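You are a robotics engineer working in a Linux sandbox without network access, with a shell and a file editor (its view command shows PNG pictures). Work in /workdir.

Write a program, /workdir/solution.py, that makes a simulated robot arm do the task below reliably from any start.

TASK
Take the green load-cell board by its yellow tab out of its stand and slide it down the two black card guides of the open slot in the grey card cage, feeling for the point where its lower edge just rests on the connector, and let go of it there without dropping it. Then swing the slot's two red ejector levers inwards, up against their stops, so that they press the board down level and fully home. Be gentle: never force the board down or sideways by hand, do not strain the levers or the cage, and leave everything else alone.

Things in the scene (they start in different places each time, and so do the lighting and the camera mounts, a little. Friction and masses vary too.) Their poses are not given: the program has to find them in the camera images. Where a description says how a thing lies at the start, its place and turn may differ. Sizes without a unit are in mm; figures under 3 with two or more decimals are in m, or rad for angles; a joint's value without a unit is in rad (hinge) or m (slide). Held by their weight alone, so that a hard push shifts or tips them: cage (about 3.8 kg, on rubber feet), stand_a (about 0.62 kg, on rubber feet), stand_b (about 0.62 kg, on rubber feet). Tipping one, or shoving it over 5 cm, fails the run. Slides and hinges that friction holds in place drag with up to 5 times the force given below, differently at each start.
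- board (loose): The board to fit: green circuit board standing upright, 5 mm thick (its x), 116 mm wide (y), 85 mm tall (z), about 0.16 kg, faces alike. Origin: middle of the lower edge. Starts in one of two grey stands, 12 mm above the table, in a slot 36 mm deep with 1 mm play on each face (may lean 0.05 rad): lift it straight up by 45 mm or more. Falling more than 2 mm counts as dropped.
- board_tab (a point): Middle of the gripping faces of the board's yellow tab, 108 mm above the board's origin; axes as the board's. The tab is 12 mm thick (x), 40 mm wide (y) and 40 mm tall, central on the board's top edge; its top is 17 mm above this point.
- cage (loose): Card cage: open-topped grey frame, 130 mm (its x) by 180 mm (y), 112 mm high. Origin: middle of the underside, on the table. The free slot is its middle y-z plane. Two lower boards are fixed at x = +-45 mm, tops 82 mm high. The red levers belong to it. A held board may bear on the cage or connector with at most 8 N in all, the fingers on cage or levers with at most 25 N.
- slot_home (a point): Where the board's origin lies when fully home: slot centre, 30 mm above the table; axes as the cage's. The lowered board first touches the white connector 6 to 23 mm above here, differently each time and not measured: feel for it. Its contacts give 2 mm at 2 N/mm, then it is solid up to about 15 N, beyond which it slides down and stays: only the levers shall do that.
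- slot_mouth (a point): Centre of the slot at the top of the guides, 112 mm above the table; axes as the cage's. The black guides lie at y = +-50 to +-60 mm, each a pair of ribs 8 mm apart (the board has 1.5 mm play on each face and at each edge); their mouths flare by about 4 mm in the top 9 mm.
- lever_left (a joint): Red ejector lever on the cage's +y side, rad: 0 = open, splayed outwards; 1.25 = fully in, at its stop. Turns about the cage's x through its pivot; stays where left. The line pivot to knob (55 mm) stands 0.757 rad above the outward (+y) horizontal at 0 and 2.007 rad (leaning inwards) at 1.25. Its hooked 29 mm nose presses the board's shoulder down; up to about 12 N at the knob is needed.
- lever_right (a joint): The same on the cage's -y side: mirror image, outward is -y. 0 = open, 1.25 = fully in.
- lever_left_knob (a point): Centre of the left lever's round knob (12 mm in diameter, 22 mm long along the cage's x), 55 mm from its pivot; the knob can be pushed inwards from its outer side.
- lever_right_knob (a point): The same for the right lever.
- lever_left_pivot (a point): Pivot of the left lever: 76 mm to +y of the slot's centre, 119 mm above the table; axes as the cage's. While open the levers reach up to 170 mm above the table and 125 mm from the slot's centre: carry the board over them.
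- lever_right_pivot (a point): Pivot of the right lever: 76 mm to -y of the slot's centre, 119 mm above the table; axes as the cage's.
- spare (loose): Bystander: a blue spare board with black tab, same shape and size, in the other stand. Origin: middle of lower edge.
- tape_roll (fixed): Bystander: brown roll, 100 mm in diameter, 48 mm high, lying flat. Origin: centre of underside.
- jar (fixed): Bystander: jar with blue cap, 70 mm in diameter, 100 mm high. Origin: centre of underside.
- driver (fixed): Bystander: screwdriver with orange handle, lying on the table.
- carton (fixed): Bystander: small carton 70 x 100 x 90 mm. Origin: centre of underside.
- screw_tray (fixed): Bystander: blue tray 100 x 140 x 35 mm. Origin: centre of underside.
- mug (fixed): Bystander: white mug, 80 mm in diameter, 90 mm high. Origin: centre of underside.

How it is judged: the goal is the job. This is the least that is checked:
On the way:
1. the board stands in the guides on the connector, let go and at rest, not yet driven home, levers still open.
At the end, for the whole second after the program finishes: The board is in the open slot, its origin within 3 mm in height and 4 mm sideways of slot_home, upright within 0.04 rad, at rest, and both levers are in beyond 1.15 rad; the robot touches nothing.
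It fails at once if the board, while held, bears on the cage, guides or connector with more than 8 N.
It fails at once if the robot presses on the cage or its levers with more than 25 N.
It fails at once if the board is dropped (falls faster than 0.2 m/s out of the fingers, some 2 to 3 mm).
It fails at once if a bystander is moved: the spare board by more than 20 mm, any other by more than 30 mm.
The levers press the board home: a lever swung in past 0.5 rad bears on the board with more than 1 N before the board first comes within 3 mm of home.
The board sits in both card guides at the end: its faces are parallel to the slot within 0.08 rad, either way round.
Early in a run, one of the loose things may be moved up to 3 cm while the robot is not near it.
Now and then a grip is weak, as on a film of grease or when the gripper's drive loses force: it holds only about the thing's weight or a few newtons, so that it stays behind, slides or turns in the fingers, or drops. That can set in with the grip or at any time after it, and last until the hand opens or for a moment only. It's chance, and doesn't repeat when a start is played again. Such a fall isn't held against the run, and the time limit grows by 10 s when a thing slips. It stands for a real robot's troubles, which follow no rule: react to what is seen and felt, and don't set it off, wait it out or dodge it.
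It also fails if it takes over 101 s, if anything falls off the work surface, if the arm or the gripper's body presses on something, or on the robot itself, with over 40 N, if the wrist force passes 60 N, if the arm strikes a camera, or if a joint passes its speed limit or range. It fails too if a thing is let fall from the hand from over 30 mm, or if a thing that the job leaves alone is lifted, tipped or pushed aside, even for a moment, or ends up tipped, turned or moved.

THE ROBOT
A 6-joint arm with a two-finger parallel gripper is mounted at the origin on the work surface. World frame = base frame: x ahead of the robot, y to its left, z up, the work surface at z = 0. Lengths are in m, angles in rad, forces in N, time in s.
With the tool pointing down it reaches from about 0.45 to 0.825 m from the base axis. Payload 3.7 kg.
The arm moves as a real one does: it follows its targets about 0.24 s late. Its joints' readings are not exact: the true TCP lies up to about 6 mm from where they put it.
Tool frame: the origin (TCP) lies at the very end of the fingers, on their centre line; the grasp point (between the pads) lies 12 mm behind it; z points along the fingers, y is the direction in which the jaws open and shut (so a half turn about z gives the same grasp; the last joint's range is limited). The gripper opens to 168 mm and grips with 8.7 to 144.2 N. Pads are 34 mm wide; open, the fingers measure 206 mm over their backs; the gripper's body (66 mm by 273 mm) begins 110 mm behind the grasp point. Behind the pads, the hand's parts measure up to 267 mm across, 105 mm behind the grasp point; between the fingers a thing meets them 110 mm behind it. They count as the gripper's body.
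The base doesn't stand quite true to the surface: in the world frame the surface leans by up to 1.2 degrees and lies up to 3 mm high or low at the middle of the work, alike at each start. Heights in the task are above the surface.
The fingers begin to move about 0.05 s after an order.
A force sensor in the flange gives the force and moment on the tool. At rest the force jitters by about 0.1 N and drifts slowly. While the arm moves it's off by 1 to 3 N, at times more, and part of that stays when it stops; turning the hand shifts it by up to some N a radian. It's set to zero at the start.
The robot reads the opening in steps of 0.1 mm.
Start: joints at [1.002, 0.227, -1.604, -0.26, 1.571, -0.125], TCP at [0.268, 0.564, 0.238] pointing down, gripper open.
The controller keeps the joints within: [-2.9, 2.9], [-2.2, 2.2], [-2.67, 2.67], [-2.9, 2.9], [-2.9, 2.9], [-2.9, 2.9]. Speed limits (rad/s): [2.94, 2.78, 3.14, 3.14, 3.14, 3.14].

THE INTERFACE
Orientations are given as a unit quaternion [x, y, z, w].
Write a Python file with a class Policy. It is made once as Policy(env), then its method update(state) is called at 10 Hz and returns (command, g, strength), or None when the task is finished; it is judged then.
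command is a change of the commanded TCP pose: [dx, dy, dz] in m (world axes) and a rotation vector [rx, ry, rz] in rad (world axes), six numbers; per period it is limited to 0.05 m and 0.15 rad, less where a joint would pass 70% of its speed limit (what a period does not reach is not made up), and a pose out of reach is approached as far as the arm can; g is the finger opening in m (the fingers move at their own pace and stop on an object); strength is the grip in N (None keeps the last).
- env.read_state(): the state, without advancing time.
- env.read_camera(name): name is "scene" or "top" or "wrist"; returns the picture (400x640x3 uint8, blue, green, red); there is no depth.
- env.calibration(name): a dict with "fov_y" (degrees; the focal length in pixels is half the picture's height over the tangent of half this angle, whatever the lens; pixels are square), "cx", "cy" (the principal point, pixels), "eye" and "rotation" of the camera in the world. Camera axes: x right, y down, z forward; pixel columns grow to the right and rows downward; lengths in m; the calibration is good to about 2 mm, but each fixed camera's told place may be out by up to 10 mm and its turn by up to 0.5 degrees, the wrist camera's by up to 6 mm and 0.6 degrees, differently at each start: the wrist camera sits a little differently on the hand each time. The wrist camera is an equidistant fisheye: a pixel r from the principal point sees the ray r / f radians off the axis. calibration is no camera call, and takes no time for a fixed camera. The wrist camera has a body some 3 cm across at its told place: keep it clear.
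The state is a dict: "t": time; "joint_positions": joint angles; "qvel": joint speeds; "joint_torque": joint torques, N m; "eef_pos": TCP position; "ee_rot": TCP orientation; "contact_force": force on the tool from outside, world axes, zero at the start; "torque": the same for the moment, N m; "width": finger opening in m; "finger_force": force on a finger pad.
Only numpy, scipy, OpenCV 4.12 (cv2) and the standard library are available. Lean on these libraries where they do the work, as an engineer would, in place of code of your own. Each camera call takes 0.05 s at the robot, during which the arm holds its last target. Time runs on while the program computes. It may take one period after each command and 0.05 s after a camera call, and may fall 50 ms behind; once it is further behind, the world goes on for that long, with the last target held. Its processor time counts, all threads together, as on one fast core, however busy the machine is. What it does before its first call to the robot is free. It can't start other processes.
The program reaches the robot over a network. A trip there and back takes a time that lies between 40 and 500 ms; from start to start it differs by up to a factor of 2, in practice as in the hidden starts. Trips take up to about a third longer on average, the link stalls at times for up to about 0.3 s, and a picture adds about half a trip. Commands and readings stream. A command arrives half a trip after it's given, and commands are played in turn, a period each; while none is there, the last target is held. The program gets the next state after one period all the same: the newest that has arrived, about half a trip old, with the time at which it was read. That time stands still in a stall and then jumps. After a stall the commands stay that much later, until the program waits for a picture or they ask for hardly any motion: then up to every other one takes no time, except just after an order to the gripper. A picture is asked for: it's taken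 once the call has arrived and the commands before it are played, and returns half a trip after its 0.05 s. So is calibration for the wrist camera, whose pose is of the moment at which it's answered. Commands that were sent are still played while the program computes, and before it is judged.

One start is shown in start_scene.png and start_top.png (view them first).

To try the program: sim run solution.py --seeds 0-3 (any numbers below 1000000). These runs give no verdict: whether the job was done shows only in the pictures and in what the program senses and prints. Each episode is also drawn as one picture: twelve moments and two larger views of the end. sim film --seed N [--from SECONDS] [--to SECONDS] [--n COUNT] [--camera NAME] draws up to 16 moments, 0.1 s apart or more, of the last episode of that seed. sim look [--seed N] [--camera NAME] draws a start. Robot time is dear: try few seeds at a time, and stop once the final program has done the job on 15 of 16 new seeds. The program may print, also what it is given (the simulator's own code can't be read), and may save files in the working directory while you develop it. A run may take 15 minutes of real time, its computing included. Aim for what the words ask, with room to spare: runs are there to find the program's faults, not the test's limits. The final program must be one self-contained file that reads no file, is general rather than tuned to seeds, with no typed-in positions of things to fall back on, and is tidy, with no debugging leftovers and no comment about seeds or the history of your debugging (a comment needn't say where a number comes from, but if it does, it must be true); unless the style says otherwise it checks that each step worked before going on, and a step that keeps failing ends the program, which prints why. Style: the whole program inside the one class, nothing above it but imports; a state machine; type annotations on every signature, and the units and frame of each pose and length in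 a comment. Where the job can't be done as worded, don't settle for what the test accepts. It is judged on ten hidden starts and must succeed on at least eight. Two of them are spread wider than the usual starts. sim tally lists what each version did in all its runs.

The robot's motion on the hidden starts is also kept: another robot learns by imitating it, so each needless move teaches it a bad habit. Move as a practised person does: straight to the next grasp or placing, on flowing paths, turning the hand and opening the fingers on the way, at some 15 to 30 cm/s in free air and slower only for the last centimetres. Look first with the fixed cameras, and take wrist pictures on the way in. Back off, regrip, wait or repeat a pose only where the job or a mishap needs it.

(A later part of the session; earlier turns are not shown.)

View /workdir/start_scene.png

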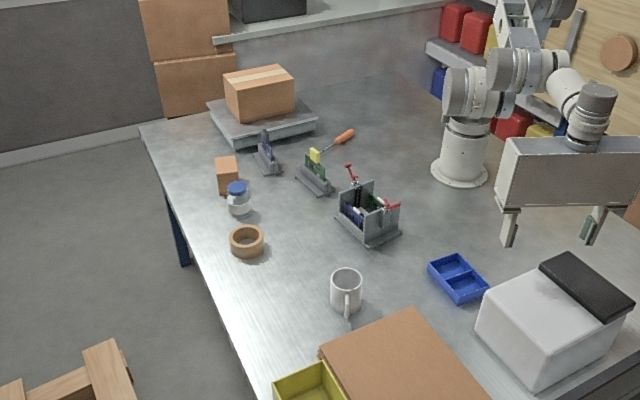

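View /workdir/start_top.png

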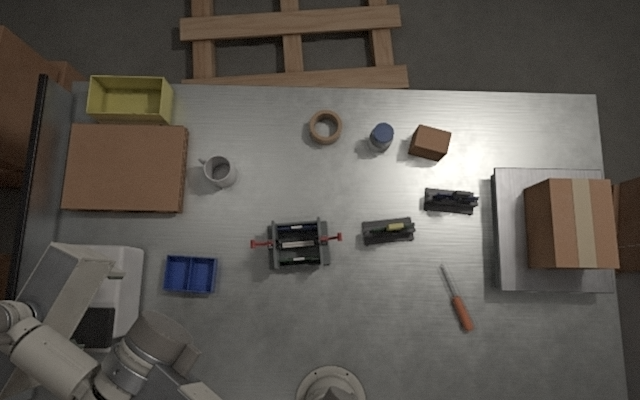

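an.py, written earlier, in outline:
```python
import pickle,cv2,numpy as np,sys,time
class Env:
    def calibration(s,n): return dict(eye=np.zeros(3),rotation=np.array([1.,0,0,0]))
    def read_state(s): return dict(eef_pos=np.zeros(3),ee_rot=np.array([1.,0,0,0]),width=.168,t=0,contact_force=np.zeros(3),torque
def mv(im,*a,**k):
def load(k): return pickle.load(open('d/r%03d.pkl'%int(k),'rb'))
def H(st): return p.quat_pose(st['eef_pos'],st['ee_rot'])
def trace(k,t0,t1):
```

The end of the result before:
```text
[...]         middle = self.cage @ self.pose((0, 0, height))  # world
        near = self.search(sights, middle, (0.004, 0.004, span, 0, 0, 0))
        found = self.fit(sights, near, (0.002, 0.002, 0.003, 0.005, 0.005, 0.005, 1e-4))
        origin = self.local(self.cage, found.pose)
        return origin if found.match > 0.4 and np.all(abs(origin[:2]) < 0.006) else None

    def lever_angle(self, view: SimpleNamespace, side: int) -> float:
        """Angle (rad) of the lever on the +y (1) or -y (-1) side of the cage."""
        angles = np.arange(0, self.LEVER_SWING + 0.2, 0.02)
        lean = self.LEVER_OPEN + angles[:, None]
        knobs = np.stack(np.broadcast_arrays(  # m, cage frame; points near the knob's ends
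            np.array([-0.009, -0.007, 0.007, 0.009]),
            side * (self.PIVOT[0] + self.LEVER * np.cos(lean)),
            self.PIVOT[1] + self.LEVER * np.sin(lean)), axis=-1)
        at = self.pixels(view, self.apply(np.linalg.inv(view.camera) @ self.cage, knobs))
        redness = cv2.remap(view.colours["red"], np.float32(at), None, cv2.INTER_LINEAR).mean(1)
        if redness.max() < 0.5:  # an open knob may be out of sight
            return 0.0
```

```bash
cd /workdir && export OMP_NUM_THREADS=1 OPENBLAS_NUM_THREADS=1; cat > z12.py <<'E'
from an import *
for k in (7,8,9,10,15,16,17,18):
    P,L,F=load(k);q=[q for q in P if q['state']=='align'][0];held=[l for l in L if l['state']=='lower'][0]['held']
    if k==17: held=q['held']
    for q in [q for q in P if q['state'] in('carry','align')][:2]:
        h=H(q['st']);v=p.make_view(q['im'],q['c'],h@q['mount'],True);v.blockers=[(p.hand_model(q['st']['width']),h)];S=[(v,p.board_shape)];o=''
        for dz,t in((0,0),(4,0),(7,0),(12,0),(0,.05),(8,-.1)):
            true=h@held;last=p.nudged(p.board_shape,true,np.array([0,0,dz/1e3,t,0,0]))
            a=p.fit(S,p.search(S,last,(.0003,.004,0,0,0,0)),(0.0004, 0.002, 0.0012, 0.005, 0.003, 0.003, 1e-4))
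            b=p.fit(S,p.search(S,last@p.pose((0,0,-.014)),(0.0003, 0.005, 0.018, 0.2, 0, 0)),(0.0004, 0.002, 0.003, 0.03, 0.003, 0.003, 1e-4))
            ea,eb=(p.local(true,x.pose)*1e3 for x in(a,b))
            o+='| %.2f %4.1f %4.1f  %+.2f %4.1f %4.1f '%(a.match,ea[1],ea[2],b.match-a.match,eb[1],eb[2])
        print('%2d'%k,o)
E
python3 z12.py
```

```text
 7 | 0.85 -0.7 -1.1  +0.02 -2.3 -0.6 | 0.81  1.5  5.4  +0.05 -1.6 -1.6 | 0.81  1.7  6.4  +0.06 -2.3 -0.6 | 0.68  3.7 12.7  +0.19 -2.3 -0.5 | 0.73  5.2  2.3  +0.12 -1.8 -1.1 | 0.63 -7.2  6.8  +0.22 -2.4 -0.3 
 7 | 0.88 -0.7 -1.1  +0.02 -3.4  0.8 | 0.73  0.7  3.4  +0.15 -2.0 -1.1 | 0.72  1.6  6.4  +0.16 -2.1 -1.0 | 0.56  3.2 11.5  +0.33 -3.2  0.5 | 0.62  4.5  0.9  +0.23 -1.5 -1.7 | 0.64 -7.2  6.7  +0.25 -3.2  0.4 
 8 | 0.91 -0.0 -0.1  -0.09 -1.9  0.8 | 0.82  0.7  2.3  +0.02 -2.0  1.1 | 0.78  1.5  6.3  +0.07 -2.0  0.6 | 0.55  1.0 12.9  +0.28 -2.0  0.7 | 0.74  5.0 -0.5  +0.11 -1.5  0.0 | 0.58 -7.3  7.6  +0.27 -1.9  0.3 
 8 | 0.67  0.1 -0.4  +0.00 -1.3 -0.7 | 0.45  1.3  2.1  +0.23 -3.1  1.7 | 0.63  1.8  6.4  +0.04 -1.3 -0.6 | 0.47  3.3 11.4  +0.21 -1.3 -0.6 | 0.53  4.5 -1.7  +0.15 -1.6 -0.4 | 0.58 -6.9  7.4  +0.09 -1.2 -0.8 
 9 | 0.90 -0.1 -0.1  -0.02 -1.9 -2.5 | 0.86  0.7  3.0  +0.05 -1.1 -1.2 | 0.79  1.5  6.0  +0.14 -1.2 -0.6 | 0.81  2.8 10.7  +0.12 -1.8 -1.0 | 0.76  4.2 -0.2  +0.15 -1.1 -0.4 | 0.65 -7.2  6.9  +0.28 -1.7 -0.9 
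 9 | 0.76 -0.1 -0.5  +0.00  0.8 -1.5 | 0.66  1.0  3.5  +0.10  0.6 -0.9 | 0.70  1.8  6.3  +0.05  0.6 -1.7 | 0.73  2.9 10.6  +0.03  0.5 -1.9 | 0.75  4.1 -0.5  +0.01  0.7 -0.6 | 0.49 -6.9  7.5  +0.27  0.8 -1.6 
10 | 0.82  0.0  0.3  +0.05 -2.3  0.7 | 0.76  0.9  3.3  +0.07 -3.0  1.3 | 0.69  1.8  6.5  +0.16 -2.1  0.4 | 0.67  3.3 11.5  +0.18 -2.1  0.5 | 0.70  4.4  0.6  +0.16 -2.3  0.8 | 0.53 -7.0  7.1  +0.32 -2.2  0.6 
10 | 0.82  0.1  0.3  +0.03 -0.5  0.2 | 0.81  0.9  3.3  -0.00  0.0 -1.5 | 0.72  1.8  6.2  +0.11 -0.5  0.5 | 0.75  3.3 11.1  +0.08 -0.5  0.4 | 0.70  4.3  0.1  +0.14 -0.5  0.5 | 0.63 -6.9  7.2  +0.20 -0.5  0.5 
15 | 0.68 -0.1 -0.1  -0.00 -2.0  0.6 | 0.51  2.2  3.8  +0.16 -1.8 -0.2 | 0.51  0.8  7.5  +0.16 -1.8  0.2 | 0.61  3.0 11.3  +0.06 -1.4  0.4 | 0.43  4.2 -1.7  +0.25 -1.1 -0.1 | 0.59 -7.3  7.8  +0.09 -1.4  0.3 
15 | 0.72 -0.4 -0.7  -0.03 -2.4 -0.2 | 0.49  1.7  3.0  +0.18 -3.1  1.0 | 0.35  3.2  5.6  +0.36 -2.6  0.5 | 0.35  2.7 11.6  +0.34 -2.9  0.9 | 0.49  5.2 -0.6  +0.21 -2.6  0.3 | 0.50 -7.2  7.8  +0.18 -3.8  2.4 
16 | 0.57 -0.3  0.1  -0.03 -0.6  0.0 | 0.47  1.3  3.0  +0.06 -0.5 -0.0 | 0.56  1.9  6.9  +0.09 -1.1  0.6 | 0.48  3.3 11.5  +0.06 -0.8  0.2 | 0.47  3.9 -1.7  +0.02  0.0 -0.7 | 0.57 -6.9  8.1  -0.09 -0.0 -0.7 
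16 | 0.68 -0.5 -0.9  -0.00 -0.8 -1.1 | 0.56  0.9  1.8  +0.17 -1.8  0.1 | 0.58  1.8  6.5  +0.11 -1.5 -0.3 | 0.49  3.2 11.1  +0.19 -1.3 -0.4 | 0.45  4.6 -1.3  +0.22 -0.8 -1.1 | 0.53 -7.0  7.4  +0.15 -1.3 -0.5 
17 | 0.83  0.0 -0.0  +0.00  0.4 -0.6 | 0.72  0.5  2.2  +0.10 -0.1  0.1 | 0.76  1.6  6.0  +0.07  0.3 -0.4 | 0.64  2.9 10.7  +0.18 -0.4  0.7 | 0.72  4.4 -1.2  +0.12  0.1 -0.2 | 0.72 -7.1  8.0  +0.11  0.2 -0.4 
17 | 0.68 -0.2 -0.5  -0.03 -1.2  0.5 | 0.57  0.6  1.7  +0.09 -1.6  1.1 | 0.54  1.4  6.3  +0.13 -1.7  1.5 | 0.43  1.6 11.9  +0.23 -1.6  1.3 | 0.53  4.7 -1.1  +0.13 -1.5  1.0 | 0.49 -7.5  7.6  +0.16 -1.6  1.2 
18 | 0.72  0.2  0.3  -0.01  0.5  0.4 | 0.64  0.9  3.1  +0.07  0.3  0.5 | 0.55  1.8  6.0  +0.17  0.3  0.6 | 0.67  3.1 10.5  +0.05  0.3  0.5 | 0.67  4.3  0.5  +0.07 -0.5  1.1 | 0.53 -6.6  8.3  +0.13  0.4  0.9 
18 | 0.84  0.1 -0.0  +0.01  1.2 -0.4 | 0.68  0.8  2.7  +0.18  1.1 -0.3 | 0.63  1.8  6.1  +0.26  2.2 -1.5 | 0.66  3.1 10.5  +0.18  1.1 -0.4 | 0.76  4.0 -0.7  +0.09  1.1 -0.4 | 0.67 -6.4  8.2  +0.21  1.7 -0.8
```

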